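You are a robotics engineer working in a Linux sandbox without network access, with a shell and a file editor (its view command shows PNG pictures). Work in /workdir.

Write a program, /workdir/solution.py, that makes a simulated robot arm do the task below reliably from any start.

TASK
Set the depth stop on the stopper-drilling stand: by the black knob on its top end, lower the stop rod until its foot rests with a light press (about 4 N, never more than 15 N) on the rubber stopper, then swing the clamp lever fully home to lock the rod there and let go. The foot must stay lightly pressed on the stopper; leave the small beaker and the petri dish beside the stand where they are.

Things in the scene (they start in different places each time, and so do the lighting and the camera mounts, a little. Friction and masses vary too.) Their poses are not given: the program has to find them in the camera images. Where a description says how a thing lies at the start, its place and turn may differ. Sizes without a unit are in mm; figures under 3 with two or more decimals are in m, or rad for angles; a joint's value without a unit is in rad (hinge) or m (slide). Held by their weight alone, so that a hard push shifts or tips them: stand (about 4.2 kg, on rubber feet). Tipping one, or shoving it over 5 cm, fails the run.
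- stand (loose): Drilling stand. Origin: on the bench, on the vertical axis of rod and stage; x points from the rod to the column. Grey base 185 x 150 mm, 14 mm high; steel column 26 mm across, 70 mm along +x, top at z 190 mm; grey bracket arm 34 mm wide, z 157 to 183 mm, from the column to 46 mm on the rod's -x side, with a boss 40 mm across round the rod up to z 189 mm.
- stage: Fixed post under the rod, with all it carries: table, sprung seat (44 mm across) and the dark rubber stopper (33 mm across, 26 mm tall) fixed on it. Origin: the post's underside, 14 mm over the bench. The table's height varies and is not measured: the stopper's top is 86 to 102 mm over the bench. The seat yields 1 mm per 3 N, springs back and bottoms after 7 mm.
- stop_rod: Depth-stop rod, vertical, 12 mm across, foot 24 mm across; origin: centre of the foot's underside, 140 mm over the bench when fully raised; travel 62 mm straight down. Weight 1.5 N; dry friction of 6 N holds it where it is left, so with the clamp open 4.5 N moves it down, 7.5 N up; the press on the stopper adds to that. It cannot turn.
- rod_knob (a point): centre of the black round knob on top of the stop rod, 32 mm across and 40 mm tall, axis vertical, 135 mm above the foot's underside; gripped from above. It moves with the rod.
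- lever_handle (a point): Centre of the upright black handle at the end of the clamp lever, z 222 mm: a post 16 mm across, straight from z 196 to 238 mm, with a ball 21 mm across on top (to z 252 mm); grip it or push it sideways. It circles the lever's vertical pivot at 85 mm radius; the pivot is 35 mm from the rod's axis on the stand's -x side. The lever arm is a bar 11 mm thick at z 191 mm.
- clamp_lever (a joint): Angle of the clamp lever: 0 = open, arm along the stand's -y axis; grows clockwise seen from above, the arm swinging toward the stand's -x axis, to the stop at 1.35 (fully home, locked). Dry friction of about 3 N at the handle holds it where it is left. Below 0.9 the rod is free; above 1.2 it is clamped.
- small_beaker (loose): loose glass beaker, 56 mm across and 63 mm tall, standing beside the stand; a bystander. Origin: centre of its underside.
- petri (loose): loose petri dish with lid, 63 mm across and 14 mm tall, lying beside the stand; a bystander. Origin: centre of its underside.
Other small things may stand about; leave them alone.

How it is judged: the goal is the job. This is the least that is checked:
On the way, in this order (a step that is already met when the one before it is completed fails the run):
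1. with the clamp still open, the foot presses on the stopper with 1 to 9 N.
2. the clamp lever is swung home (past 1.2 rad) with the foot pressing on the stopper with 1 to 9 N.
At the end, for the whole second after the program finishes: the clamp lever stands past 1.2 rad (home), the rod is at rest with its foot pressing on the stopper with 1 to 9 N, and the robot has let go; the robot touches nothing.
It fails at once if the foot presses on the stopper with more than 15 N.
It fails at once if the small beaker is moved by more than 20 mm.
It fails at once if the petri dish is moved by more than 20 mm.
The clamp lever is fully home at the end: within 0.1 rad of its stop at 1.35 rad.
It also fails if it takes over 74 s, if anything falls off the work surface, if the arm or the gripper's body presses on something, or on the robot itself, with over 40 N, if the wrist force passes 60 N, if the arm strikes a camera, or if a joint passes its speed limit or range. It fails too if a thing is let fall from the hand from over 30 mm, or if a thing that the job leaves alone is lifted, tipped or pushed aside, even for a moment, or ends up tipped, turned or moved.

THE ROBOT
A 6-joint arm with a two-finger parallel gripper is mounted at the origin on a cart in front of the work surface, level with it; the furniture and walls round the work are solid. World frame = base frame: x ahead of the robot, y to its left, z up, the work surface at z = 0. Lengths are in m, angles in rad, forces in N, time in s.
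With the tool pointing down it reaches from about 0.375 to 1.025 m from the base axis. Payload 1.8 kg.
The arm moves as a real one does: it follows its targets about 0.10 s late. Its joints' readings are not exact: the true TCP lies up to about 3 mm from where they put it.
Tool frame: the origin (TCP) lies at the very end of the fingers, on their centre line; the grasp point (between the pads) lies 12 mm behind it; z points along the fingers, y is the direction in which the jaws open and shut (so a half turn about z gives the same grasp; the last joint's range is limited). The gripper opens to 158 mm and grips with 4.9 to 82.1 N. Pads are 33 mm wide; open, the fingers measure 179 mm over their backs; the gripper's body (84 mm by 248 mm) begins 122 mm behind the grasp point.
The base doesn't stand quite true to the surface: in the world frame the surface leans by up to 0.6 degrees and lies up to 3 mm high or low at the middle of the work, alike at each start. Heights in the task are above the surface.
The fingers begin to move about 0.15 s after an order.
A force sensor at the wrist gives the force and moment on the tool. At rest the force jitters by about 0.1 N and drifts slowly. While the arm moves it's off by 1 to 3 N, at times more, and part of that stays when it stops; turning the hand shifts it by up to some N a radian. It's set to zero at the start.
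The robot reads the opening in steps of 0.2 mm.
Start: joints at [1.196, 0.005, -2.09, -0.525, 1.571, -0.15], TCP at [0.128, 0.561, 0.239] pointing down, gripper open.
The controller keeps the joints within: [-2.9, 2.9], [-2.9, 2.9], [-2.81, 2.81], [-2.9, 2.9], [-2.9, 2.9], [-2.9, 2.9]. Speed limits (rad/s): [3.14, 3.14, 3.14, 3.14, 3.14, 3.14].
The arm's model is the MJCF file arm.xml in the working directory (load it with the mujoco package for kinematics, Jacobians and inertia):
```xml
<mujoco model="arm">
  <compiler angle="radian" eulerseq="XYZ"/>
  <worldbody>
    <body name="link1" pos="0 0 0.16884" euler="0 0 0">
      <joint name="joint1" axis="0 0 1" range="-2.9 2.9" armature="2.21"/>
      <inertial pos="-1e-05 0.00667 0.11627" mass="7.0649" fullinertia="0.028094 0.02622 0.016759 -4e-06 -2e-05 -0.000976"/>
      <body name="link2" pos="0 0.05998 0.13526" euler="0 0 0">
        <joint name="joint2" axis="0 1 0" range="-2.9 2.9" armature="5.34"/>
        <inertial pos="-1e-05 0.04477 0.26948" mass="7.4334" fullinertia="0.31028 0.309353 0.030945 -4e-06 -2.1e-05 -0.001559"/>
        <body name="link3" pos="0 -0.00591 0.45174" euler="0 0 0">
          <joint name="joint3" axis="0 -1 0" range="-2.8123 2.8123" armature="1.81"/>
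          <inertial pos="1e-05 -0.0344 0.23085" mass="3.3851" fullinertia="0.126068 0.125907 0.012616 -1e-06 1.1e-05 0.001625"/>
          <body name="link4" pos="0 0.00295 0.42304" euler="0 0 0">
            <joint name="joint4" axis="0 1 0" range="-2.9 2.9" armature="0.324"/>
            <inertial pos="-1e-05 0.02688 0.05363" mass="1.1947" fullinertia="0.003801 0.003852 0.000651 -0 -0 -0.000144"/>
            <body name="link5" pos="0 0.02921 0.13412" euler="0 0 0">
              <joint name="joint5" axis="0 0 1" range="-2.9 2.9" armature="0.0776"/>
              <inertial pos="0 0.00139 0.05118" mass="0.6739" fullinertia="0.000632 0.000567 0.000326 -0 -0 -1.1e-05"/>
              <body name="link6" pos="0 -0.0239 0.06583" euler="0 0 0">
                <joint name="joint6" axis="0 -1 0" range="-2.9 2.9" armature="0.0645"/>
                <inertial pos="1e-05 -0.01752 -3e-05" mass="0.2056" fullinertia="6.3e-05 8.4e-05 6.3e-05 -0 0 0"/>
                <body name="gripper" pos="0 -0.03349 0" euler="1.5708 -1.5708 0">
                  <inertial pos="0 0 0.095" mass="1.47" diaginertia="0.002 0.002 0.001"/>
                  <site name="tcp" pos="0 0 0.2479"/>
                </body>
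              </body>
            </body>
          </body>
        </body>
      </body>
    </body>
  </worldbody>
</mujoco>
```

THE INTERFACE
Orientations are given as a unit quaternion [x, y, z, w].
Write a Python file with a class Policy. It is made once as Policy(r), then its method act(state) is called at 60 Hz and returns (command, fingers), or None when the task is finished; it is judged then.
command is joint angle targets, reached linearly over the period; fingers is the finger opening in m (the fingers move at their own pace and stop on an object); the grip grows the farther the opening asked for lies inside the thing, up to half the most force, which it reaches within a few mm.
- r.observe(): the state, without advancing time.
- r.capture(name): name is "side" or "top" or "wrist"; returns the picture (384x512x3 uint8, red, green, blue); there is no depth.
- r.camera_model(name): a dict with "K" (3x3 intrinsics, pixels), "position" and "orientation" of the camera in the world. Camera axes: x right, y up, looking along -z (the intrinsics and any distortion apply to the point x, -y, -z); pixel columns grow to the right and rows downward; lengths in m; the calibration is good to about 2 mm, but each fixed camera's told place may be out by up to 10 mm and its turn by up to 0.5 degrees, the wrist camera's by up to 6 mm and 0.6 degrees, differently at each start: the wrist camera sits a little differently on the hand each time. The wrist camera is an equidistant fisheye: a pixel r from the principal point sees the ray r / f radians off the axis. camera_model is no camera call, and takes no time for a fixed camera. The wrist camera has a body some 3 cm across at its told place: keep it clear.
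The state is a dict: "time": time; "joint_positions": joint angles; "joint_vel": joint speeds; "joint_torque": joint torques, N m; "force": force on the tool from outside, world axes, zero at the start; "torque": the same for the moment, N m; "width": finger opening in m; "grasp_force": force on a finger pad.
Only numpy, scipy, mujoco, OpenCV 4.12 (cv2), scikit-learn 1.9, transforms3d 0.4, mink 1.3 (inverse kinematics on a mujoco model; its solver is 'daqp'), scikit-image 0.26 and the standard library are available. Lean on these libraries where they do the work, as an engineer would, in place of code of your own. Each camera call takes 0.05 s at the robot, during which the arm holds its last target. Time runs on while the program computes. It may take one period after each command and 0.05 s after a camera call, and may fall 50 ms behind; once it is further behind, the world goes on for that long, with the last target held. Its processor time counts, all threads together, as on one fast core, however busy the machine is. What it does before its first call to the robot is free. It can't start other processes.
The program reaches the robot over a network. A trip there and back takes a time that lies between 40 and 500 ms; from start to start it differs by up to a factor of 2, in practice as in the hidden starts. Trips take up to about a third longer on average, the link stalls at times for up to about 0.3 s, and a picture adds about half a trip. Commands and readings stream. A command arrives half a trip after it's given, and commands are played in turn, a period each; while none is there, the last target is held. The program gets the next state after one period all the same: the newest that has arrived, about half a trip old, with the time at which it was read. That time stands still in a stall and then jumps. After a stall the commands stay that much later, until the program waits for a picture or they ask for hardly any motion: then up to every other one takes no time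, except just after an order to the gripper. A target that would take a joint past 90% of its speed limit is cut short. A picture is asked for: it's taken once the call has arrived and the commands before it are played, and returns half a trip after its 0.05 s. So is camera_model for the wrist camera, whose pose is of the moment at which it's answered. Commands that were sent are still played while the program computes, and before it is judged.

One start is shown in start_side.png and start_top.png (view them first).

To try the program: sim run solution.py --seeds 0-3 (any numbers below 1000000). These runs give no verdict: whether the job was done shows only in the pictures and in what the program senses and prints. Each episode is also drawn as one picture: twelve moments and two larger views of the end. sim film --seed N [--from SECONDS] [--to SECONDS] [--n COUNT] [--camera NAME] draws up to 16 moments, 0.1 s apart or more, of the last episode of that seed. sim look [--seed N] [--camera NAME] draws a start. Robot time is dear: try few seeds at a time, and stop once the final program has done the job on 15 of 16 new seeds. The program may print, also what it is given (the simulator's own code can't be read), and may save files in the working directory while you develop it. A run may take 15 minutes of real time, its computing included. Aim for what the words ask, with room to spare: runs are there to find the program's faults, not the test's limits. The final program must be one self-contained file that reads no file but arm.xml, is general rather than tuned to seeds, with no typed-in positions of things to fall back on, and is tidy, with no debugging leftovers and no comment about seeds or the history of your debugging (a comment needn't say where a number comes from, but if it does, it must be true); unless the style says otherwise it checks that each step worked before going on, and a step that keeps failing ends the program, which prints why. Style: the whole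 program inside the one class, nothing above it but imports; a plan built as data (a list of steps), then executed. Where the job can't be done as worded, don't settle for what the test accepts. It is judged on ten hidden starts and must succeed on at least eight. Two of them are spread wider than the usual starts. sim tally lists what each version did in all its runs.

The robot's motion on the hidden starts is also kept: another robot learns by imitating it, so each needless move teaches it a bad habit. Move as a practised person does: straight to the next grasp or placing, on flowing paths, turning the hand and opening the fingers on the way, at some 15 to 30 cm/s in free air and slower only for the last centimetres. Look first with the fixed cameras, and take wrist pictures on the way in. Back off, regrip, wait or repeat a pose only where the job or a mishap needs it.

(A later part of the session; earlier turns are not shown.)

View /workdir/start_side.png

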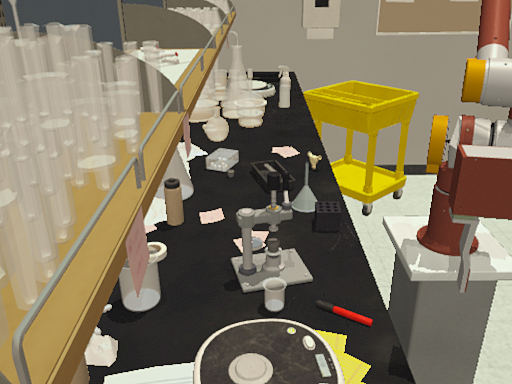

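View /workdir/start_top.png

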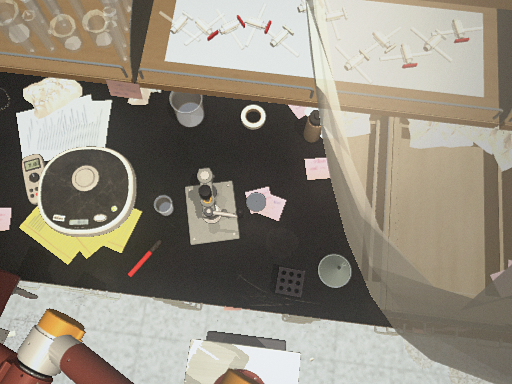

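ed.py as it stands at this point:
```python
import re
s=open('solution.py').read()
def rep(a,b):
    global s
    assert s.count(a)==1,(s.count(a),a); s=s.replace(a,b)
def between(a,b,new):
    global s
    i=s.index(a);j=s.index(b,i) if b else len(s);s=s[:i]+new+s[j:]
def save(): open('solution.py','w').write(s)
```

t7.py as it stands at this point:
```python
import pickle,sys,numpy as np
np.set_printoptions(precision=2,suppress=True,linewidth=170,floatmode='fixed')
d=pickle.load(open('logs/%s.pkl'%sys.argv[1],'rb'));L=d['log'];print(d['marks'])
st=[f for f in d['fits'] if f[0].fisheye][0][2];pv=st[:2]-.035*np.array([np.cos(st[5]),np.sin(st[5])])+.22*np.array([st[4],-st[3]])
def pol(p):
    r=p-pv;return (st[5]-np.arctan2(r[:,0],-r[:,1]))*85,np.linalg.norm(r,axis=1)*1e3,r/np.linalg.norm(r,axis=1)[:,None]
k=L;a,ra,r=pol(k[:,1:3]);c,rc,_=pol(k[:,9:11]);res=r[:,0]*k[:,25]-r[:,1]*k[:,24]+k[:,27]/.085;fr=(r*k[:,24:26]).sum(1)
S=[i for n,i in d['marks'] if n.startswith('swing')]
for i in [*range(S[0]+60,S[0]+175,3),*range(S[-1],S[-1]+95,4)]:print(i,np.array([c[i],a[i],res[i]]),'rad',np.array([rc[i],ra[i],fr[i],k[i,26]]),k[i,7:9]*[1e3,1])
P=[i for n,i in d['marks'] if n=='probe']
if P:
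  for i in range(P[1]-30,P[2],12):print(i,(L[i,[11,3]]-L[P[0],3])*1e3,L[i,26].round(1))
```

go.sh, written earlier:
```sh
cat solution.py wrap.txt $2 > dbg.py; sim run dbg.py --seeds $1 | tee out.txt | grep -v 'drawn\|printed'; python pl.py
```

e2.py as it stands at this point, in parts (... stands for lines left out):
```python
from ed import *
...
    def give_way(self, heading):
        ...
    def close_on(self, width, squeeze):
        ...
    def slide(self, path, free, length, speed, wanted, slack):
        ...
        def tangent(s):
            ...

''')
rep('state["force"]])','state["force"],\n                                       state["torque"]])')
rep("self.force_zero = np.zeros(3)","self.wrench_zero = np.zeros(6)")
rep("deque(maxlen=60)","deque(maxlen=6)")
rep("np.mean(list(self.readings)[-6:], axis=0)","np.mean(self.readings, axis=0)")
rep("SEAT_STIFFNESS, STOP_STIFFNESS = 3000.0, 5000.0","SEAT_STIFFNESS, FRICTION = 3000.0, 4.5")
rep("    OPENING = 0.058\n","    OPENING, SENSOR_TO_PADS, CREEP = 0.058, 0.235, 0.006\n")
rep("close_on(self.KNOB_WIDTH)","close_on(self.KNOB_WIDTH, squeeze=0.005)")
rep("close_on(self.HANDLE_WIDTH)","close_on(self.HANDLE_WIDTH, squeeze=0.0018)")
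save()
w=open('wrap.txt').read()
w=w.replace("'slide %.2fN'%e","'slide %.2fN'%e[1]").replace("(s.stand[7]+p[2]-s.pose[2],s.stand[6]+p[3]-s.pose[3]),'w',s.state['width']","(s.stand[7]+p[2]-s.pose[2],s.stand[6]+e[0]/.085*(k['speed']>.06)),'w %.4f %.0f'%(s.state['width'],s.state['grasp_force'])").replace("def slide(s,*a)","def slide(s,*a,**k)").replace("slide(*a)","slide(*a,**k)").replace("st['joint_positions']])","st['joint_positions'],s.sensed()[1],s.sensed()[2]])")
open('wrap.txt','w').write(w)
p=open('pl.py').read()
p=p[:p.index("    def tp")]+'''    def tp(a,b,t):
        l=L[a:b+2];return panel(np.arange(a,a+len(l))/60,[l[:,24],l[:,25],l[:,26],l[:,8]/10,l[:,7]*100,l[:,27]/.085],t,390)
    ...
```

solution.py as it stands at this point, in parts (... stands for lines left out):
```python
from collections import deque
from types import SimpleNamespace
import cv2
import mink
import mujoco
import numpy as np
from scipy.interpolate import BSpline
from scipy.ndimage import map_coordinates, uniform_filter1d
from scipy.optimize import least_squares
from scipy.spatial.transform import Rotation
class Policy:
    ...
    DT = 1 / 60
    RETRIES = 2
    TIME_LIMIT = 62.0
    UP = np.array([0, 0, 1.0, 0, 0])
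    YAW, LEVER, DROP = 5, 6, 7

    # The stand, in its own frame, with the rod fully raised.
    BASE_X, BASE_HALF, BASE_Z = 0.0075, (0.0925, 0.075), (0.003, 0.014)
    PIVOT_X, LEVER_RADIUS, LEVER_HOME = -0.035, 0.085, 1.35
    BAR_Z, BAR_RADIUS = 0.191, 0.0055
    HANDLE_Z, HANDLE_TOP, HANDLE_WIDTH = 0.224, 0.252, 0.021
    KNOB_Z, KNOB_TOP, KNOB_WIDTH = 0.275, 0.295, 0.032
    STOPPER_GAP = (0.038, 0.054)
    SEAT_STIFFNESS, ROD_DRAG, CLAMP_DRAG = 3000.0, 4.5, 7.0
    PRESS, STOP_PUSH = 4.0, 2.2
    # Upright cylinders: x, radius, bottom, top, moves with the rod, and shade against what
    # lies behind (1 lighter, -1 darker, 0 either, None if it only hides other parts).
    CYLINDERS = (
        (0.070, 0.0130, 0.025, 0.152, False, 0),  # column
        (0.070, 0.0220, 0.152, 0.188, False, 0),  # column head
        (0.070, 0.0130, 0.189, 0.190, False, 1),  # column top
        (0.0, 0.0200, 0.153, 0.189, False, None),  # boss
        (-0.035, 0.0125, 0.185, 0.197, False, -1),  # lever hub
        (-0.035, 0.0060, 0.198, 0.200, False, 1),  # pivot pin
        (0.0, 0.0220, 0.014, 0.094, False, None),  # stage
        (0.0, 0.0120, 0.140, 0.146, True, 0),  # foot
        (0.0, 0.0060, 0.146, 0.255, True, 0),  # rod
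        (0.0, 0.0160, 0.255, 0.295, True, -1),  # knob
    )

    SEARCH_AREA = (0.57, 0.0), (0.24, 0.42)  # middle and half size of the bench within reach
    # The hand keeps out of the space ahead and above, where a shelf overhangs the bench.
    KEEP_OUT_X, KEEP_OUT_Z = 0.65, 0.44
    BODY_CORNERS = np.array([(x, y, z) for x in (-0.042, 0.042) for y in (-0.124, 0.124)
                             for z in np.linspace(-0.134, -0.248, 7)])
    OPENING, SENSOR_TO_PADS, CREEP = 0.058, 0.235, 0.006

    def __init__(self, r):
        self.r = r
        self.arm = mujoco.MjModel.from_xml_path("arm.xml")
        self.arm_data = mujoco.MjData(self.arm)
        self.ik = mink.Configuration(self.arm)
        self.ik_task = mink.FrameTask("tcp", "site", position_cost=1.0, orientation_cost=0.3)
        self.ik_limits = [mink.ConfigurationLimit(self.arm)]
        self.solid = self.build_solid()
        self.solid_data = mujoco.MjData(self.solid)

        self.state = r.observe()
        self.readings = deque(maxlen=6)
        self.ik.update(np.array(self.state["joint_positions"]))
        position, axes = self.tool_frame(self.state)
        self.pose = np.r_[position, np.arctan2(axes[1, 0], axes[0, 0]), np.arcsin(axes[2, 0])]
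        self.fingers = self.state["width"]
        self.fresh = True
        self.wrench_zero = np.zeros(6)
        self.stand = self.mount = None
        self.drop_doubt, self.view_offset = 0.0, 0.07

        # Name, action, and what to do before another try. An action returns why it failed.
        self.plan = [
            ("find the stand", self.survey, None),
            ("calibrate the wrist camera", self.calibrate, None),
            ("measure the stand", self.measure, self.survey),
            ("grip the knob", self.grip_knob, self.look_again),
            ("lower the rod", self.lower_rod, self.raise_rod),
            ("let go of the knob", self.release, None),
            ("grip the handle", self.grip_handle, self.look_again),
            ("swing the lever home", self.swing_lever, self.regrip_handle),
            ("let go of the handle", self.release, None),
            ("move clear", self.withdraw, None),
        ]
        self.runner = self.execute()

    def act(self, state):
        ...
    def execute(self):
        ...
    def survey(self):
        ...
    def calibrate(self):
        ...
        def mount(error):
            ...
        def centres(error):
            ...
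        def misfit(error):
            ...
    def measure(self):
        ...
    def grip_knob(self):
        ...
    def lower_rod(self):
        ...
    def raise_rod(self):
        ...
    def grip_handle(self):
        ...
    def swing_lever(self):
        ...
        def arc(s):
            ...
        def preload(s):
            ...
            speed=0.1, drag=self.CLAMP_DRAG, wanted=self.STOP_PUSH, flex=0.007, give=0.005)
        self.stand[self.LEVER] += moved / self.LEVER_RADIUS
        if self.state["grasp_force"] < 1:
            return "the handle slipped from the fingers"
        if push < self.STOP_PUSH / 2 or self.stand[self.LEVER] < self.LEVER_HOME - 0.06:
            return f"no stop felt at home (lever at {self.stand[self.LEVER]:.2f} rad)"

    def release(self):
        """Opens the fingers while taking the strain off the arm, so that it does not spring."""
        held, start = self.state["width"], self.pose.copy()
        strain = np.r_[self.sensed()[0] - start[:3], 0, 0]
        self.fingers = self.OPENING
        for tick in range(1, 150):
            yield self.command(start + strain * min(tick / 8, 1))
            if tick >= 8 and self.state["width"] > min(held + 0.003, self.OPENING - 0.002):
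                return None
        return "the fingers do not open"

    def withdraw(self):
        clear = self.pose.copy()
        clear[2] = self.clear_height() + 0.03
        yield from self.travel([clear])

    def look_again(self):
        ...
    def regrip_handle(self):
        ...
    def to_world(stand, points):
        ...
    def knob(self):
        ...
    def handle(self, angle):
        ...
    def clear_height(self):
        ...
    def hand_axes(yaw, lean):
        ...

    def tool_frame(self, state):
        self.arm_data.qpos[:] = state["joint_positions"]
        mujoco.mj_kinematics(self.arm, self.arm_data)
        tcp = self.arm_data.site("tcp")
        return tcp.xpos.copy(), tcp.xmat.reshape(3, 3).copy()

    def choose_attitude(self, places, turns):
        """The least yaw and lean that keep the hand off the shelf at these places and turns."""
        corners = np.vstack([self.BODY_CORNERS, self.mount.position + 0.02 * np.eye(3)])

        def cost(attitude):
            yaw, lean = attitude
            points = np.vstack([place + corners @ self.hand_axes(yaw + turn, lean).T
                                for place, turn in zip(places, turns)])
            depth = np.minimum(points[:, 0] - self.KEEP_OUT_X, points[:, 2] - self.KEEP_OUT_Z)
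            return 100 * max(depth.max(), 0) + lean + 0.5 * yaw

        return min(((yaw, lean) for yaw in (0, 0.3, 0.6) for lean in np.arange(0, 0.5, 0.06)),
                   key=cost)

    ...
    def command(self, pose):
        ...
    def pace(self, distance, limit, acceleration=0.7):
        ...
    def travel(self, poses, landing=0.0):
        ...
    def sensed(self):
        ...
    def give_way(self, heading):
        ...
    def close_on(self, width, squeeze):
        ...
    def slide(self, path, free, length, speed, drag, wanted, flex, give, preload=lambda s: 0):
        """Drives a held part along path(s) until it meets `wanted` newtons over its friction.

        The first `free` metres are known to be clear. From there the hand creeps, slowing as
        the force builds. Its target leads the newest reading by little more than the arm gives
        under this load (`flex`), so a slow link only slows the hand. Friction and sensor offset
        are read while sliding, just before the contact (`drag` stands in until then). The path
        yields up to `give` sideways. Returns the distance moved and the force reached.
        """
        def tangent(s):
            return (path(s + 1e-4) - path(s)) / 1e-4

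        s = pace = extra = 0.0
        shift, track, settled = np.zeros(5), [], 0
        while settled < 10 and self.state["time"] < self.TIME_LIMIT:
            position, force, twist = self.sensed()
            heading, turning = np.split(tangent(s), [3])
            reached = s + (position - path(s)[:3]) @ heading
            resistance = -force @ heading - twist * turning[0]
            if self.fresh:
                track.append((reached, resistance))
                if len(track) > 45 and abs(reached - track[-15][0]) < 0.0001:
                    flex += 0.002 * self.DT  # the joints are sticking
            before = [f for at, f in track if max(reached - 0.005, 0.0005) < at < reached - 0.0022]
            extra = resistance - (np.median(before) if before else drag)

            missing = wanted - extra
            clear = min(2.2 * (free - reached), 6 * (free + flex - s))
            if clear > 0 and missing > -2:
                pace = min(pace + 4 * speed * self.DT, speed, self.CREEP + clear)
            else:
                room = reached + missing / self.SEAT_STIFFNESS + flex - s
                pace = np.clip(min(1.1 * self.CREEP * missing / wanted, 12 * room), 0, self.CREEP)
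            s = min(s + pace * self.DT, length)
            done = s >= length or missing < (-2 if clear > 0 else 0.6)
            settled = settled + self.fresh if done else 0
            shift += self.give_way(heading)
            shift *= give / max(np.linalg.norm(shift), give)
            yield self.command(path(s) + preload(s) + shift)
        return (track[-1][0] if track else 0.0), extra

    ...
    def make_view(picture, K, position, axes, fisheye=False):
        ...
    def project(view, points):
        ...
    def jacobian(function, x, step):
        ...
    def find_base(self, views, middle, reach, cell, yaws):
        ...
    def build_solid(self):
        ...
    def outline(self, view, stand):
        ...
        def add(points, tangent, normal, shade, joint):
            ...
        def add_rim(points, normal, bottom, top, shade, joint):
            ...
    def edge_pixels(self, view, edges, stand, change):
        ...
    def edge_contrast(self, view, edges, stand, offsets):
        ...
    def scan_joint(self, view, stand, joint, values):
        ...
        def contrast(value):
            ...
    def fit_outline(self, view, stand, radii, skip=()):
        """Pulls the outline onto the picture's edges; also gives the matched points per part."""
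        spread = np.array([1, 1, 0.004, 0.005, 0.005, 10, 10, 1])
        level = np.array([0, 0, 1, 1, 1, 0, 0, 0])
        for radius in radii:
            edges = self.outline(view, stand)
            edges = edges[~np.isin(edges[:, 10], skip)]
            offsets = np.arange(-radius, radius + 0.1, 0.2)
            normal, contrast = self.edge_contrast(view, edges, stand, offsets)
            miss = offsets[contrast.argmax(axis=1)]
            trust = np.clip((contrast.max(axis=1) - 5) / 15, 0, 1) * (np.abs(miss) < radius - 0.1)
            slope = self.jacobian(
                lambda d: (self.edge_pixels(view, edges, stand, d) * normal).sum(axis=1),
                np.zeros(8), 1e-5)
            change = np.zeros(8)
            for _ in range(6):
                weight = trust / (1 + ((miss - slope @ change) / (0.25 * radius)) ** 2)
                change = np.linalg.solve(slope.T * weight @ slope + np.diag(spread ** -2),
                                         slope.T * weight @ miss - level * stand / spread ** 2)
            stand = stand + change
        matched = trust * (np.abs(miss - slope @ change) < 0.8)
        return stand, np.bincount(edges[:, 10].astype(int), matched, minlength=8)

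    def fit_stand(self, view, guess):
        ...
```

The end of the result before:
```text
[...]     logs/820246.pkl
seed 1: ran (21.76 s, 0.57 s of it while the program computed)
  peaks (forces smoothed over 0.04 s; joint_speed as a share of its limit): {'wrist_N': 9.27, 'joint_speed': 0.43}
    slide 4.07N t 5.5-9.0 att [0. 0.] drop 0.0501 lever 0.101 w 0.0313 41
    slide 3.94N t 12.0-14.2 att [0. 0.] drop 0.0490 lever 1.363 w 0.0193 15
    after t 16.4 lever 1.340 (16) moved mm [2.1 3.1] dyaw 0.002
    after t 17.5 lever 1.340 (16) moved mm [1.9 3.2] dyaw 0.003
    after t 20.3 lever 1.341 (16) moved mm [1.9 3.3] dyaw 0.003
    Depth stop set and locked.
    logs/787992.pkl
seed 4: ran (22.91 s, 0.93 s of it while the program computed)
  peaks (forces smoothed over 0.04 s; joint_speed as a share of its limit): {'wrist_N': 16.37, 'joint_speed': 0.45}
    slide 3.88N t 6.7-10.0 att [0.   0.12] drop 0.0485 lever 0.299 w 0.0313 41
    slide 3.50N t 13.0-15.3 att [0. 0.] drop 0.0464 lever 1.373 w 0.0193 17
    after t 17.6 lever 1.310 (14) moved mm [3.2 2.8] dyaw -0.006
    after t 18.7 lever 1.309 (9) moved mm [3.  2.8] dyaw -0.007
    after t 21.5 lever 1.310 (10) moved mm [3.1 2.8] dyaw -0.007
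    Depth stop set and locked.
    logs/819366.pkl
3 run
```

```bash
cd /workdir; cat > e11.py <<'E'
from ed import *
between("    def release","    def withdraw",'''    def release(self, easing=8):
        """Takes the strain off the arm for `easing` periods and opens, so that nothing springs."""
        held, start = self.state["width"], self.pose.copy()
        relaxed = self.measured_pose()
        for tick in range(1, easing + 1):
            yield self.command(start + (relaxed - start) * min(2 * tick / easing, 1))
        self.fingers = self.OPENING
        for _ in range(150):
            yield self.command(self.pose)
            if self.state["width"] > min(held + 0.003, self.OPENING - 0.002):
                return None
        return "the fingers do not open"

''')
rep('''        position, axes = self.tool_frame(self.state)
        self.pose = np.r_[position, np.arctan2(axes[1, 0], axes[0, 0]), np.arcsin(axes[2, 0])]
''','''        self.pose = self.measured_pose()
''')
rep("    def choose_attitude",'''    def measured_pose(self):
        position, axes = self.tool_frame(self.state)
        return np.r_[position, np.arctan2(axes[1, 0], axes[0, 0]), np.arcsin(axes[2, 0])]

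    def choose_attitude''')
rep('("let go of the handle", self.release, None)','("let go of the handle", lambda: self.release(easing=24), None)')
save()
E
python e11.py; sed -i 's/WAITS=.*/WAITS=(20,)/; s/-.05\*s.hand/-.075*s.hand/' after.txt
sed "s/        return p+/        def pull():\n            a=s.stand[6];st=s.pose.copy()\n            for u in np.linspace(0,.2,200):yield s.command(st+np.r_[s.handle(a-u)-s.handle(a),u,0])\n        p.insert(8,('pull',pull,None))\n        return p+/" after.txt > pull.txt
sh go.sh 78 pull.txt | grep -v fit; cp m.png m2.png;  sh go.sh 78,4 after.txt | grep -v fit; python t7.py 820246 | sed -n 18,42p
```

View /workdir/m2.png

```text
seed 78: ran (20.61 s, 0.67 s of it while the program computed)
  peaks (forces smoothed over 0.04 s; joint_speed as a share of its limit): {'wrist_N': 9.15, 'joint_speed': 0.41}
    slide 3.79N t 5.6-8.2 att [0. 0.] drop 0.0446 lever 0.263 w 0.0313 41
    slide 2.06N t 11.3-13.1 att [0.   0.12] drop 0.0445 lever 1.358 w 0.0193 14
    after t 19.1 lever 1.253 (25) moved mm [2.2 2.3] dyaw 0.004
    Depth stop set and locked.
    logs/820246.pkl
1 run
seed 78: ran (17.27 s, 0.67 s of it while the program computed)
  peaks (forces smoothed over 0.04 s; joint_speed as a share of its limit): {'wrist_N': 9.15, 'joint_speed': 0.41}
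    slide 3.79N t 5.6-8.2 att [0. 0.] drop 0.0446 lever 0.263 w 0.0313 41
    slide 2.06N t 11.3-13.1 att [0.   0.12] drop 0.0445 lever 1.358 w 0.0193 14
    after t 15.8 lever 1.345 (15) moved mm [2.6 2.1] dyaw 0.006
    Depth stop set and locked.
    logs/820246.pkl
seed 4: ran (19.66 s, 0.7 s of it while the program computed)
  peaks (forces smoothed over 0.04 s; joint_speed as a share of its limit): {'wrist_N': 19.88, 'joint_speed': 0.47}
    slide 3.88N t 6.7-10.0 att [0.   0.12] drop 0.0485 lever 0.299 w 0.0313 41
    slide 3.25N t 13.1-15.5 att [0. 0.] drop 0.0464 lever 1.373 w 0.0193 17
    after t 18.2 lever 1.332 (31) moved mm [3.4 2.7] dyaw -0.003
    Depth stop set and locked.
    logs/819366.pkl
2 run
718 [116.87 113.36   9.09] rad [83.61 85.34  0.02 -3.53] [19.29 13.86]
721 [115.99 113.45   9.09] rad [84.03 85.34  0.04 -3.48] [19.29 13.86]
724 [115.12 113.50   9.05] rad [84.46 85.33  0.03 -3.35] [19.29 13.86]
727 [114.25 113.50   9.05] rad [84.90 85.34 -0.02 -3.30] [19.29 13.86]
730 [113.40 113.48   8.84] rad [85.34 85.34 -0.26 -3.25] [19.29 13.86]
733 [113.40 113.48   8.82] rad [85.34 85.37 -0.61 -3.51] [19.29 13.87]
736 [113.40 113.47   8.69] rad [85.34 85.38 -0.99 -3.46] [19.29 13.88]
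739 [113.40 113.46   8.65] rad [85.34 85.40 -1.31 -3.73] [19.29 13.88]
742 [113.40 113.46   8.60] rad [85.34 85.40 -1.46 -3.76] [19.29 13.89]
745 [113.40 113.46   8.58] rad [85.34 85.41 -1.54 -3.87] [19.29 13.89]
748 [113.40 113.46   8.67] rad [85.34 85.41 -1.59 -3.85] [19.29 13.89]
751 [113.40 113.46   8.59] rad [85.34 85.40 -1.60 -3.87] [19.29 13.89]
754 [113.40 113.45   8.68] rad [85.34 85.41 -1.61 -3.85] [19.29 13.89]
757 [113.40 114.28   4.70] rad [85.34 84.70 -0.78 -1.70] [21.42  0.00]
760 [113.40 115.47   0.03] rad [85.34 84.00 -0.99 -0.17] [31.33  0.00]
763 [113.40 114.48   0.20] rad [85.34 84.93 -0.84 -0.49] [44.60  0.00]
766 [113.40 114.50   0.94] rad [85.34 84.56 -0.43 -0.12] [53.28  0.00]
769 [113.40 115.03  -0.03] rad [85.34 84.17 -1.03  0.19] [56.29  0.00]
772 [113.40 114.47   0.53] rad [85.34 85.19 -0.65 -0.13] [57.35  0.00]
775 [113.40 115.70   0.87] rad [85.34 85.88 -0.63 -0.27] [57.88  0.00]
778 [113.40 117.33   0.32] rad [85.34 86.94 -0.66 -1.97] [57.88  0.00]
781 [113.40 117.18   0.35] rad [85.34 87.45 -0.38 -2.32] [58.06  0.00]
784 [113.40 116.39   0.57] rad [85.34 86.58 -0.55 -1.51] [58.06  0.00]
610 [22.54 22.76 -0.74] rad [87.42 87.68  0.44 -0.22] [19.47 10.67]
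614 [24.06 22.75 -0.93] rad [87.42 87.69  0.33 -0.12] [19.29 12.13]
```

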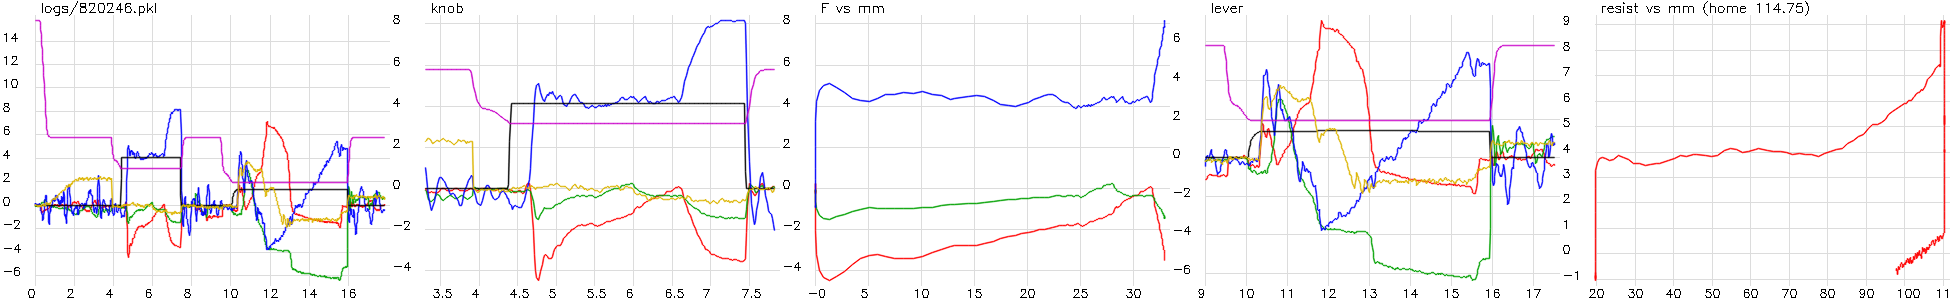

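```bash
cd /workdir; cat > e12.py <<'E'
from ed import *
between("    def release","        self.fingers = self.OPENING\n        for _ in range(150)",'''    def release(self, periods=8, compliance=0.0):
        """Eases the strain out of the arm, so that nothing springs, and opens the fingers."""
        held, start = self.state["width"], self.pose.copy()
        relaxed = self.measured_pose() + np.r_[compliance * self.sensed()[1], 0, 0]
        for tick in range(1, periods + 1):
            yield self.command(start + (relaxed - start) * min(2 * tick / periods, 1))
''')
rep('lambda: self.release(easing=24)','self.release_handle')
rep("    def withdraw",'''    def release_handle(self):
        """Lets go with extra care: at home, a slight jolt sends the lever back."""
        return (yield from self.release(periods=24, compliance=0.00012))

    def withdraw''')
between("    STOPPER_GAP =","    # Upright",'''    STOPPER_GAP = (0.038, 0.054)
    SEAT_STIFFNESS = 3000.0
    ROD_DRAG, CLAMP_DRAG = 4.5, 7.0  # newtons to keep the rod, and the lever near home, moving
    PRESS, STOP_PUSH = 4.0, 2.2  # newtons on the stopper and on the lever's stop
''')
rep("    OPENING, SENSOR_TO_PADS, CREEP = 0.058, 0.235, 0.006\n","    OPENING = 0.058\n    SENSOR_TO_PADS = 0.235\n    CREEP = 0.006  # speed while feeling for a contact\n")
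rep("    SEARCH_AREA = (0.57, 0.0), (0.24, 0.42)  # middle and half size of the bench within reach\n","    SEARCH_AREA = (0.57, 0.0), (0.24, 0.42)  # middle and half size of the bench area searched\n")
rep("yields up to `give` sideways. Returns the distance moved and the force reached.","is offset by preload(s) and yields up to `give` sideways. Returns the distance moved and\n        the force reached.")
rep('''"""Pulls the outline onto the picture's edges; also gives the matched points per part."""''','''"""Pulls the outline onto the picture's edges.

        Also counts the matched points by joint index, those of the fixed parts at index 0.
        """''')
save()
E
python e12.py; sed -n 1,400p solution.py; awk 'length>104' solution.py; sh go.sh 1000-1003 after.txt | grep -v fit
```

View /workdir/m.png

```text
from collections import deque
from types import SimpleNamespace

import cv2
import mink
import mujoco
import numpy as np
from scipy.interpolate import BSpline
from scipy.ndimage import map_coordinates, uniform_filter1d
from scipy.optimize import least_squares
from scipy.spatial.transform import Rotation


class Policy:
    """Sets the depth stop: lowers the rod onto the stopper by feel, then locks the clamp.

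    A hand pose is (x, y, z, yaw, lean). At yaw 0 the jaws close along y; a positive lean
    tips the hand about the jaw axis, its body toward the robot.
    A stand estimate is (x, y, z, roll, pitch, yaw, lever angle, rod drop).
    """

    DT = 1 / 60
    RETRIES = 2
    TIME_LIMIT = 62.0
    UP = np.array([0, 0, 1.0, 0, 0])
    YAW, LEVER, DROP = 5, 6, 7

    # The stand, in its own frame, with the rod fully raised.
    BASE_X, BASE_HALF, BASE_Z = 0.0075, (0.0925, 0.075), (0.003, 0.014)
    PIVOT_X, LEVER_RADIUS, LEVER_HOME = -0.035, 0.085, 1.35
    BAR_Z, BAR_RADIUS = 0.191, 0.0055
    HANDLE_Z, HANDLE_TOP, HANDLE_WIDTH = 0.224, 0.252, 0.021
    KNOB_Z, KNOB_TOP, KNOB_WIDTH = 0.275, 0.295, 0.032
    STOPPER_GAP = (0.038, 0.054)
    SEAT_STIFFNESS = 3000.0
    ROD_DRAG, CLAMP_DRAG = 4.5, 7.0  # newtons to keep the rod, and the lever near home, moving
    PRESS, STOP_PUSH = 4.0, 2.2  # newtons on the stopper and on the lever's stop
    # Upright cylinders: x, radius, bottom, top, moves with the rod, and shade against what
    # lies behind (1 lighter, -1 darker, 0 either, None if it only hides other parts).
    CYLINDERS = (
        (0.070, 0.0130, 0.025, 0.152, False, 0),  # column
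        (0.070, 0.0220, 0.152, 0.188, False, 0),  # column head
        (0.070, 0.0130, 0.189, 0.190, False, 1),  # column top
        (0.0, 0.0200, 0.153, 0.189, False, None),  # boss
        (-0.035, 0.0125, 0.185, 0.197, False, -1),  # lever hub
        (-0.035, 0.0060, 0.198, 0.200, False, 1),  # pivot pin
        (0.0, 0.0220, 0.014, 0.094, False, None),  # stage
        (0.0, 0.0120, 0.140, 0.146, True, 0),  # foot
        (0.0, 0.0060, 0.146, 0.255, True, 0),  # rod
        (0.0, 0.0160, 0.255, 0.295, True, -1),  # knob
    )

    SEARCH_AREA = (0.57, 0.0), (0.24, 0.42)  # middle and half size of the bench area searched
    # The hand keeps out of the space ahead and above, where a shelf overhangs the bench.
    KEEP_OUT_X, KEEP_OUT_Z = 0.65, 0.44
    BODY_CORNERS = np.array([(x, y, z) for x in (-0.042, 0.042) for y in (-0.124, 0.124)
                             for z in np.linspace(-0.134, -0.248, 7)])
    OPENING = 0.058
    SENSOR_TO_PADS = 0.235
    CREEP = 0.006  # speed while feeling for a contact

    def __init__(self, r):
        self.r = r
        self.arm = mujoco.MjModel.from_xml_path("arm.xml")
        self.arm_data = mujoco.MjData(self.arm)
        self.ik = mink.Configuration(self.arm)
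        self.ik_task = mink.FrameTask("tcp", "site", position_cost=1.0, orientation_cost=0.3)
        self.ik_limits = [mink.ConfigurationLimit(self.arm)]
        self.solid = self.build_solid()
        self.solid_data = mujoco.MjData(self.solid)

        self.state = r.observe()
        self.readings = deque(maxlen=6)
        self.ik.update(np.array(self.state["joint_positions"]))
        self.pose = self.measured_pose()
        self.fingers = self.state["width"]
        self.fresh = True
        self.wrench_zero = np.zeros(6)
        self.stand = self.mount = None
        self.drop_doubt, self.view_offset = 0.0, 0.07

        # Name, action, and what to do before another try. An action returns why it failed.
        self.plan = [
            ("find the stand", self.survey, None),
            ("calibrate the wrist camera", self.calibrate, None),
            ("measure the stand", self.measure, self.survey),
            ("grip the knob", self.grip_knob, self.look_again),
            ("lower the rod", self.lower_rod, self.raise_rod),
            ("let go of the knob", self.release, None),
            ("grip the handle", self.grip_handle, self.look_again),
            ("swing the lever home", self.swing_lever, self.regrip_handle),
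            ("let go of the handle", self.release_handle, None),
            ("move clear", self.withdraw, None),
        ]
        self.runner = self.execute()

    def act(self, state):
        self.state = state
        self.fresh = bool(not self.readings or state["time"] > self.readings[-1][0])
        if self.fresh:
            self.readings.append(np.r_[state["time"], self.tool_frame(state)[0], state["force"],
                                       state["torque"]])
        return next(self.runner, None)

    def execute(self):
        for name, action, recover in self.plan:
            fault = yield from action()
            for _ in range(self.RETRIES):
                if not fault or self.state["time"] > self.TIME_LIMIT:
                    break
                print(f"Trying again to {name}: {fault}.")
                fault = (yield from recover()) if recover else None
                fault = fault or (yield from action())
            if fault:
                print(f"Stopped, could not {name}: {fault}.")
                if self.fingers < self.OPENING:
                    yield from self.release()
                    yield from self.withdraw()
                return
        print("Depth stop set and locked.")

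    # ------------------------------------------------------------------ steps

    def survey(self):
        """Finds the base in the fixed cameras; the side view confirms it and gives the rod's height."""
        views = []
        for name in ("top", "side"):
            model = self.r.camera_model(name)
            axes = Rotation.from_quat(model["orientation"]).as_matrix()
            views.append(self.make_view(self.r.capture(name), model["K"], model["position"], axes))
        best, best_match = None, 165
        for group in (views[1:], views[:1], views):
            guess = self.find_base(group, *self.SEARCH_AREA, 0.004, np.radians(np.arange(-90, 90, 3)))
            stand, matched = self.fit_stand(views[1], guess)
            if matched.sum() > best_match and matched[self.DROP] > 22:
                best, best_match = stand, matched.sum()
            if best_match > 235:
                break
        yield self.command(self.pose)
        if best is None:
            return "nothing with its outline shows in the fixed cameras"
        best[self.LEVER] = 0.0  # often hidden from the side; left to the wrist camera
        self.stand = best

    def calibrate(self):
        """Corrects the wrist camera's told mount from where it sees the red finger pads."""
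        model = self.r.camera_model("wrist")
        picture = self.r.capture("wrist")
        state = self.r.observe()
        yield self.command(self.pose)
        origin, tool = self.tool_frame(state)
        place = (model["position"] - origin) @ tool
        axes = tool.T @ Rotation.from_quat(model["orientation"]).as_matrix()
        pads = np.array([[(x, side * state["width"] / 2, z) for x, z in
                          ((-0.015, -0.003), (0.015, -0.003), (0.015, -0.051), (-0.015, -0.051))]
                         for side in (-1, 1)])

        def mount(error):
            return SimpleNamespace(K=model["K"], fisheye=True, position=place + 0.003 * error[:3],
                                   axes=Rotation.from_rotvec(0.005 * error[3:]).as_matrix() @ axes)

        def centres(error):
            moments = map(cv2.moments, self.project(mount(error), pads).astype(np.float32))
            return np.array([(m["m10"] / m["m00"], m["m01"] / m["m00"]) for m in moments])

        redness = cv2.GaussianBlur(picture @ np.float32([1, -2, 1]), (0, 0), 0.8)
        seen = []
        for u, v in centres(np.zeros(6)).astype(int):
            window = redness[v - 45:v + 45, u - 28:u + 28]
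            level = (np.percentile(window, 90) + np.percentile(window, 60)) / 2
            _, _, stats, middles = cv2.connectedComponentsWithStats(np.uint8(window > level))
            if len(stats) < 2:
                return "a finger pad does not show"
            seen.append(middles[1 + stats[1:, cv2.CC_STAT_AREA].argmax()] + (u - 28, v - 45))

        def misfit(error):
            return np.r_[(centres(error) - seen).ravel() / 0.4, error]

        fit = least_squares(misfit, np.zeros(6), jac=lambda error: self.jacobian(misfit, error, 0.1))
        if fit.cost > 20:
            return "the finger pads are not where they should be"
        self.mount = mount(fit.x)

    def measure(self):
        """Measures stand, lever and rod in a wrist picture from just short of the knob."""
        x, y, _ = self.knob()
        spot = np.array([min(x - 0.075, self.KEEP_OUT_X - 0.1), y + self.view_offset,
                         self.KNOB_TOP + 0.035, 0, 0])
        via = (self.pose + spot) / 2
        via[2] = spot[2]
        self.fingers = self.OPENING
        yield from self.travel([via, spot])
        picture = self.r.capture("wrist")
        origin, tool = self.tool_frame(self.r.observe())
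        view = self.make_view(picture, self.mount.K, origin + tool @ self.mount.position,
                              tool @ self.mount.axes, fisheye=True)
        stand, matched = self.fit_stand(view, self.stand)
        if matched[0] < 75 or matched[self.LEVER] < 12:
            self.view_offset += 0.03
            return "its outline does not match the wrist picture"
        # From above the rod's height shows only roughly, so it serves as a cross-check.
        self.drop_doubt = max(abs(stand[self.DROP] - self.stand[self.DROP]) - 0.007, 0)
        stand[self.DROP] = self.stand[self.DROP]
        self.stand = stand

    def grip_knob(self):
        grip = np.r_[self.knob() - (0, 0, 0.003), self.choose_attitude([self.knob()], [0.0])]
        yield from self.travel([grip + 0.058 * self.UP, grip + 0.022 * self.UP, grip], landing=0.025)
        return (yield from self.close_on(self.KNOB_WIDTH, squeeze=0.005))

    def lower_rod(self):
        """Slides the rod down, feels for the stopper and stops at the wanted press."""
        top = self.pose.copy()
        down = np.r_[self.to_world(self.stand, (0, 0, -1)) - self.stand[:3], 0, 0]
        nearest, farthest = np.subtract(self.STOPPER_GAP, self.stand[self.DROP])
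        margin = 0.003 + self.drop_doubt
        moved, press = yield from self.slide(
            lambda s: top + s * down, nearest - margin, farthest + margin + 0.004,
            speed=0.05, drag=self.ROD_DRAG, wanted=self.PRESS, flex=0.0008, give=0.0004)
        self.stand[self.DROP] += moved
        if abs(press - self.PRESS) > 2.5:
            return f"the foot presses with {press:.1f} N"

    def raise_rod(self):
        bottom = self.sensed()[0][2]
        yield from self.travel([self.pose + 0.012 * self.UP], landing=0.02)
        for _ in range(45):
            yield self.command(self.pose)
        self.stand[self.DROP] -= self.sensed()[0][2] - bottom
        self.drop_doubt += 0.003

    def grip_handle(self):
        """Hops over to the handle and grips its ball."""
        angles = np.linspace(self.stand[self.LEVER], self.LEVER_HOME, 6)
        places = [self.handle(angle) for angle in angles]
        over = np.r_[places[0][:2], self.clear_height() + 0.032]
        attitude = self.choose_attitude([over, *places], [0, *(angles[0] - angles)])
        grip, over, rise = np.r_[places[0], attitude], np.r_[over, attitude], self.pose.copy()
        rise[2] = over[2]
        lift = [(self.pose + rise) / 2, rise] if self.pose[2] < self.clear_height() + 0.02 else []
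        yield from self.travel([*lift, over, (over + grip) / 2, grip], landing=0.02)
        return (yield from self.close_on(self.HANDLE_WIDTH, squeeze=0.0018))

    def swing_lever(self):
        """Carries the handle round its pivot, turning the hand with it, until the stop is felt."""
        start, angle = self.pose.copy(), self.stand[self.LEVER]

        def arc(s):
            turn = s / self.LEVER_RADIUS
            return start + np.r_[self.handle(angle + turn) - self.handle(angle), -turn, 0]

        def preload(s):
            """The arm is soft across its own plane: lean that way as the clamp tightens."""
            x, y = arc(s)[:2]
            across = np.array([-y, x, 0, 0, 0]) / np.hypot(x, y)
            share = (arc(s + 0.001) - arc(s)) @ across / 0.001
            ramp = np.interp(angle + s / self.LEVER_RADIUS, (0.5, self.LEVER_HOME), (0, 0.005))
            return across * share * min(ramp, s)

        length = (self.LEVER_HOME - angle) * self.LEVER_RADIUS
        moved, push = yield from self.slide(
            arc, length - 0.004, length + 0.015, preload=preload,
            speed=0.1, drag=self.CLAMP_DRAG, wanted=self.STOP_PUSH, flex=0.007, give=0.005)
        self.stand[self.LEVER] += moved / self.LEVER_RADIUS
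        if self.state["grasp_force"] < 1:
            return "the handle slipped from the fingers"
        if push < self.STOP_PUSH / 2 or self.stand[self.LEVER] < self.LEVER_HOME - 0.06:
            return f"no stop felt at home (lever at {self.stand[self.LEVER]:.2f} rad)"

    def release(self, periods=8, compliance=0.0):
        """Eases the strain out of the arm, so that nothing springs, and opens the fingers."""
        held, start = self.state["width"], self.pose.copy()
        relaxed = self.measured_pose() + np.r_[compliance * self.sensed()[1], 0, 0]
        for tick in range(1, periods + 1):
            yield self.command(start + (relaxed - start) * min(2 * tick / periods, 1))
        self.fingers = self.OPENING
        for _ in range(150):
            yield self.command(self.pose)
            if self.state["width"] > min(held + 0.003, self.OPENING - 0.002):
                return None
        return "the fingers do not open"

    def release_handle(self):
        """Lets go with extra care: at home, a slight jolt sends the lever back."""
        return (yield from self.release(periods=24, compliance=0.00012))

    def withdraw(self):
        clear = self.pose.copy()
        clear[2] = self.clear_height() + 0.03
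        yield from self.travel([clear])

    def look_again(self):
        yield from self.release()
        yield from self.withdraw()
        return (yield from self.measure())

    def regrip_handle(self):
        return (yield from self.look_again()) or (yield from self.grip_handle())

    # --------------------------------------------------------------- geometry

    @staticmethod
    def to_world(stand, points):
        return Rotation.from_euler("xyz", stand[3:6]).apply(points) + stand[:3]

    def knob(self):
        return self.to_world(self.stand, (0, 0, self.KNOB_Z - self.stand[self.DROP]))

    def handle(self, angle):
        return self.to_world(self.stand, (self.PIVOT_X - self.LEVER_RADIUS * np.sin(angle),
                                          -self.LEVER_RADIUS * np.cos(angle), self.HANDLE_Z))

    def clear_height(self):
        """Height of the tallest part of the stand."""
        return self.stand[2] + max(self.HANDLE_TOP, self.KNOB_TOP - self.stand[self.DROP])

    @staticmethod
    def hand_axes(yaw, lean):
        return Rotation.from_euler("xyz", (np.pi, -lean, yaw)).as_matrix()

    def tool_frame(self, state):
        self.arm_data.qpos[:] = state["joint_positions"]
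        mujoco.mj_kinematics(self.arm, self.arm_data)
        tcp = self.arm_data.site("tcp")
        return tcp.xpos.copy(), tcp.xmat.reshape(3, 3).copy()

    def measured_pose(self):
        position, axes = self.tool_frame(self.state)
        return np.r_[position, np.arctan2(axes[1, 0], axes[0, 0]), np.arcsin(axes[2, 0])]

    def choose_attitude(self, places, turns):
        """The least yaw and lean that keep the hand off the shelf at these places and turns."""
        corners = np.vstack([self.BODY_CORNERS, self.mount.position + 0.02 * np.eye(3)])

        def cost(attitude):
            yaw, lean = attitude
            points = np.vstack([place + corners @ self.hand_axes(yaw + turn, lean).T
                                for place, turn in zip(places, turns)])
            depth = np.minimum(points[:, 0] - self.KEEP_OUT_X, points[:, 2] - self.KEEP_OUT_Z)
            return 100 * max(depth.max(), 0) + lean + 0.5 * yaw

        return min(((yaw, lean) for yaw in (0, 0.3, 0.6) for lean in np.arange(0, 0.5, 0.06)),
                   key=cost)

    # ----------------------------------------------------------------- motion

    def command(self, pose):
        self.pose = np.array(pose)
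        self.ik_task.set_target(mink.SE3.from_rotation_and_translation(
            mink.SO3.from_matrix(self.hand_axes(*pose[3:])), self.pose[:3]))
        for _ in range(2):
            step = mink.solve_ik(self.ik, [self.ik_task], 1.0, "daqp", 1e-6, limits=self.ik_limits)
            self.ik.integrate_inplace(step, 1.0)
        return self.ik.q, self.fingers

    def pace(self, distance, limit, acceleration=0.7):
        """Distance covered at each period, from rest to rest, within a speed limit per place."""
        speed, gaps = np.r_[0, limit[1:-1], 0], np.diff(distance)
        reach = 2 * acceleration * np.abs(distance[:, None] - distance)
        speed = np.sqrt((speed ** 2 + reach).min(axis=1))
        times = np.r_[0, np.cumsum(2 * gaps / (speed[1:] + speed[:-1] + 1e-9))]
        ticks = np.arange(-4 * self.DT, times[-1] + 5 * self.DT, self.DT)
        return uniform_filter1d(np.interp(ticks, times, distance), 9, mode="nearest")

    def travel(self, poses, landing=0.0):
        """Moves through free air on a rounded path, slowly over the last `landing` metres."""
        control = np.array([self.pose, *poses])
        degree = min(2, len(poses))
        knots = np.r_[[0] * degree, np.linspace(0, 1, len(control) - degree + 1), [1] * degree]
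        path = BSpline(knots, control, degree)(np.linspace(0, 1, 150))
        scaled = path * (1, 1, 1, 0.12, 0.2)
        distance = np.r_[0, np.cumsum(np.linalg.norm(np.diff(scaled, axis=0), axis=1) + 1e-9)]
        bend = np.gradient(np.gradient(scaled, distance, axis=0), distance, axis=0)
        limit = np.minimum(0.3, np.sqrt(0.9 / (np.linalg.norm(bend, axis=1) + 1e-6)))
        limit = np.minimum(limit, np.where(distance[-1] - distance < landing, 0.07, np.inf))
        for covered in self.pace(distance, limit):
            yield self.command([np.interp(covered, distance, column) for column in path.T])

    # ---------------------------------------------------------------- contact

    def sensed(self):
        """TCP position, force on the fingers and twist about the vertical, lightly averaged.

        The level force is worked out from the wrist moment, which drifts far less than the
        force reading when the hand moves or turns.
        """
        mean = np.mean(list(self.readings)[-3:], axis=0)
        _, _, fz, mx, my, mz = mean[4:] - self.wrench_zero
        x, y, z = self.SENSOR_TO_PADS * self.hand_axes(*self.pose[3:])[:, 2]
        fx, fy = (my + x * fz) / z, (y * fz - mx) / z
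        return mean[1:4], np.array([fx, fy, fz]), mz - (x * fy - y * fx)

    def give_way(self, heading):
        """A period's small shift that eases the force across the heading."""
        force = self.sensed()[1]
        force -= (force @ heading) * heading
        size = np.linalg.norm(force) + 1e-9
        speed = np.clip(0.0005 * (size - 5.0), 0, 0.007)
        return np.r_[force / size * speed * self.DT * self.fresh, 0, 0]

            geoms[moves] += f'<geom type="cylinder" size="{radius}" fromto="{x} 0 {bottom} {x} 0 {top}"/>'
        inner, outer = (map_coordinates(view.grey.T, at.T[..., None] + normal.T[..., None] * (offsets + d),
seed 1000: ran (18.29 s, 0.36 s of it while the program computed)
  peaks (forces smoothed over 0.04 s; joint_speed as a share of its limit): {'wrist_N': 18.28, 'joint_speed': 0.45}
    slide 4.15N t 5.6-9.1 att [0. 0.] drop 0.0506 lever 0.209 w 0.0313 41
    slide 2.25N t 12.2-14.2 att [0. 0.] drop 0.0487 lever 1.351 w 0.0195 19
    after t 16.9 lever 1.350 (22) moved mm [-0.2  0.9] dyaw 0.000
    Depth stop set and locked.
    logs/753126.pkl
seed 1001: ran (17.89 s, 0.33 s of it while the program computed)
  peaks (forces smoothed over 0.04 s; joint_speed as a share of its limit): {'wrist_N': 10.15, 'joint_speed': 0.4}
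    slide 3.95N t 6.0-8.5 att [0.   0.06] drop 0.0426 lever 0.154 w 0.0313 41
    slide 2.14N t 11.4-13.8 att [0. 0.] drop 0.0418 lever 1.383 w 0.0195 21
    after t 16.4 lever 1.304 (17) moved mm [2.5 5.3] dyaw -0.002
    Depth stop set and locked.
    logs/856206.pkl
seed 1002: ran (19.05 s, 0.33 s of it while the program computed)
  peaks (forces smoothed over 0.04 s; joint_speed as a share of its limit): {'wrist_N': 11.59, 'joint_speed': 0.45}
    slide 3.50N t 6.0-9.3 att [0. 0.] drop 0.0487 lever 0.080 w 0.0313 41
    slide 2.01N t 12.3-14.9 att [0. 0.] drop 0.0476 lever 1.387 w 0.0195 22
    after t 17.6 lever 1.283 (16) moved mm [4.6 5.6] dyaw -0.001
    Depth stop set and locked.
    logs/818702.pkl
seed 1003: ran (17.81 s, 0.63 s of it while the program computed)
  peaks (forces smoothed over 0.04 s; joint_speed as a share of its limit): {'wrist_N': 9.84, 'joint_speed': 0.38}
    slide 4.18N t 5.9-8.6 att [0. 0.] drop 0.0457 lever 0.124 w 0.0313 41
    slide 2.10N t 11.6-13.7 att [0. 0.] drop 0.0456 lever 1.368 w 0.0195 18
    after t 16.4 lever 1.310 (25) moved mm [2.1 3.2] dyaw -0.002
    Depth stop set and locked.
    logs/768620.pkl
4 run
```

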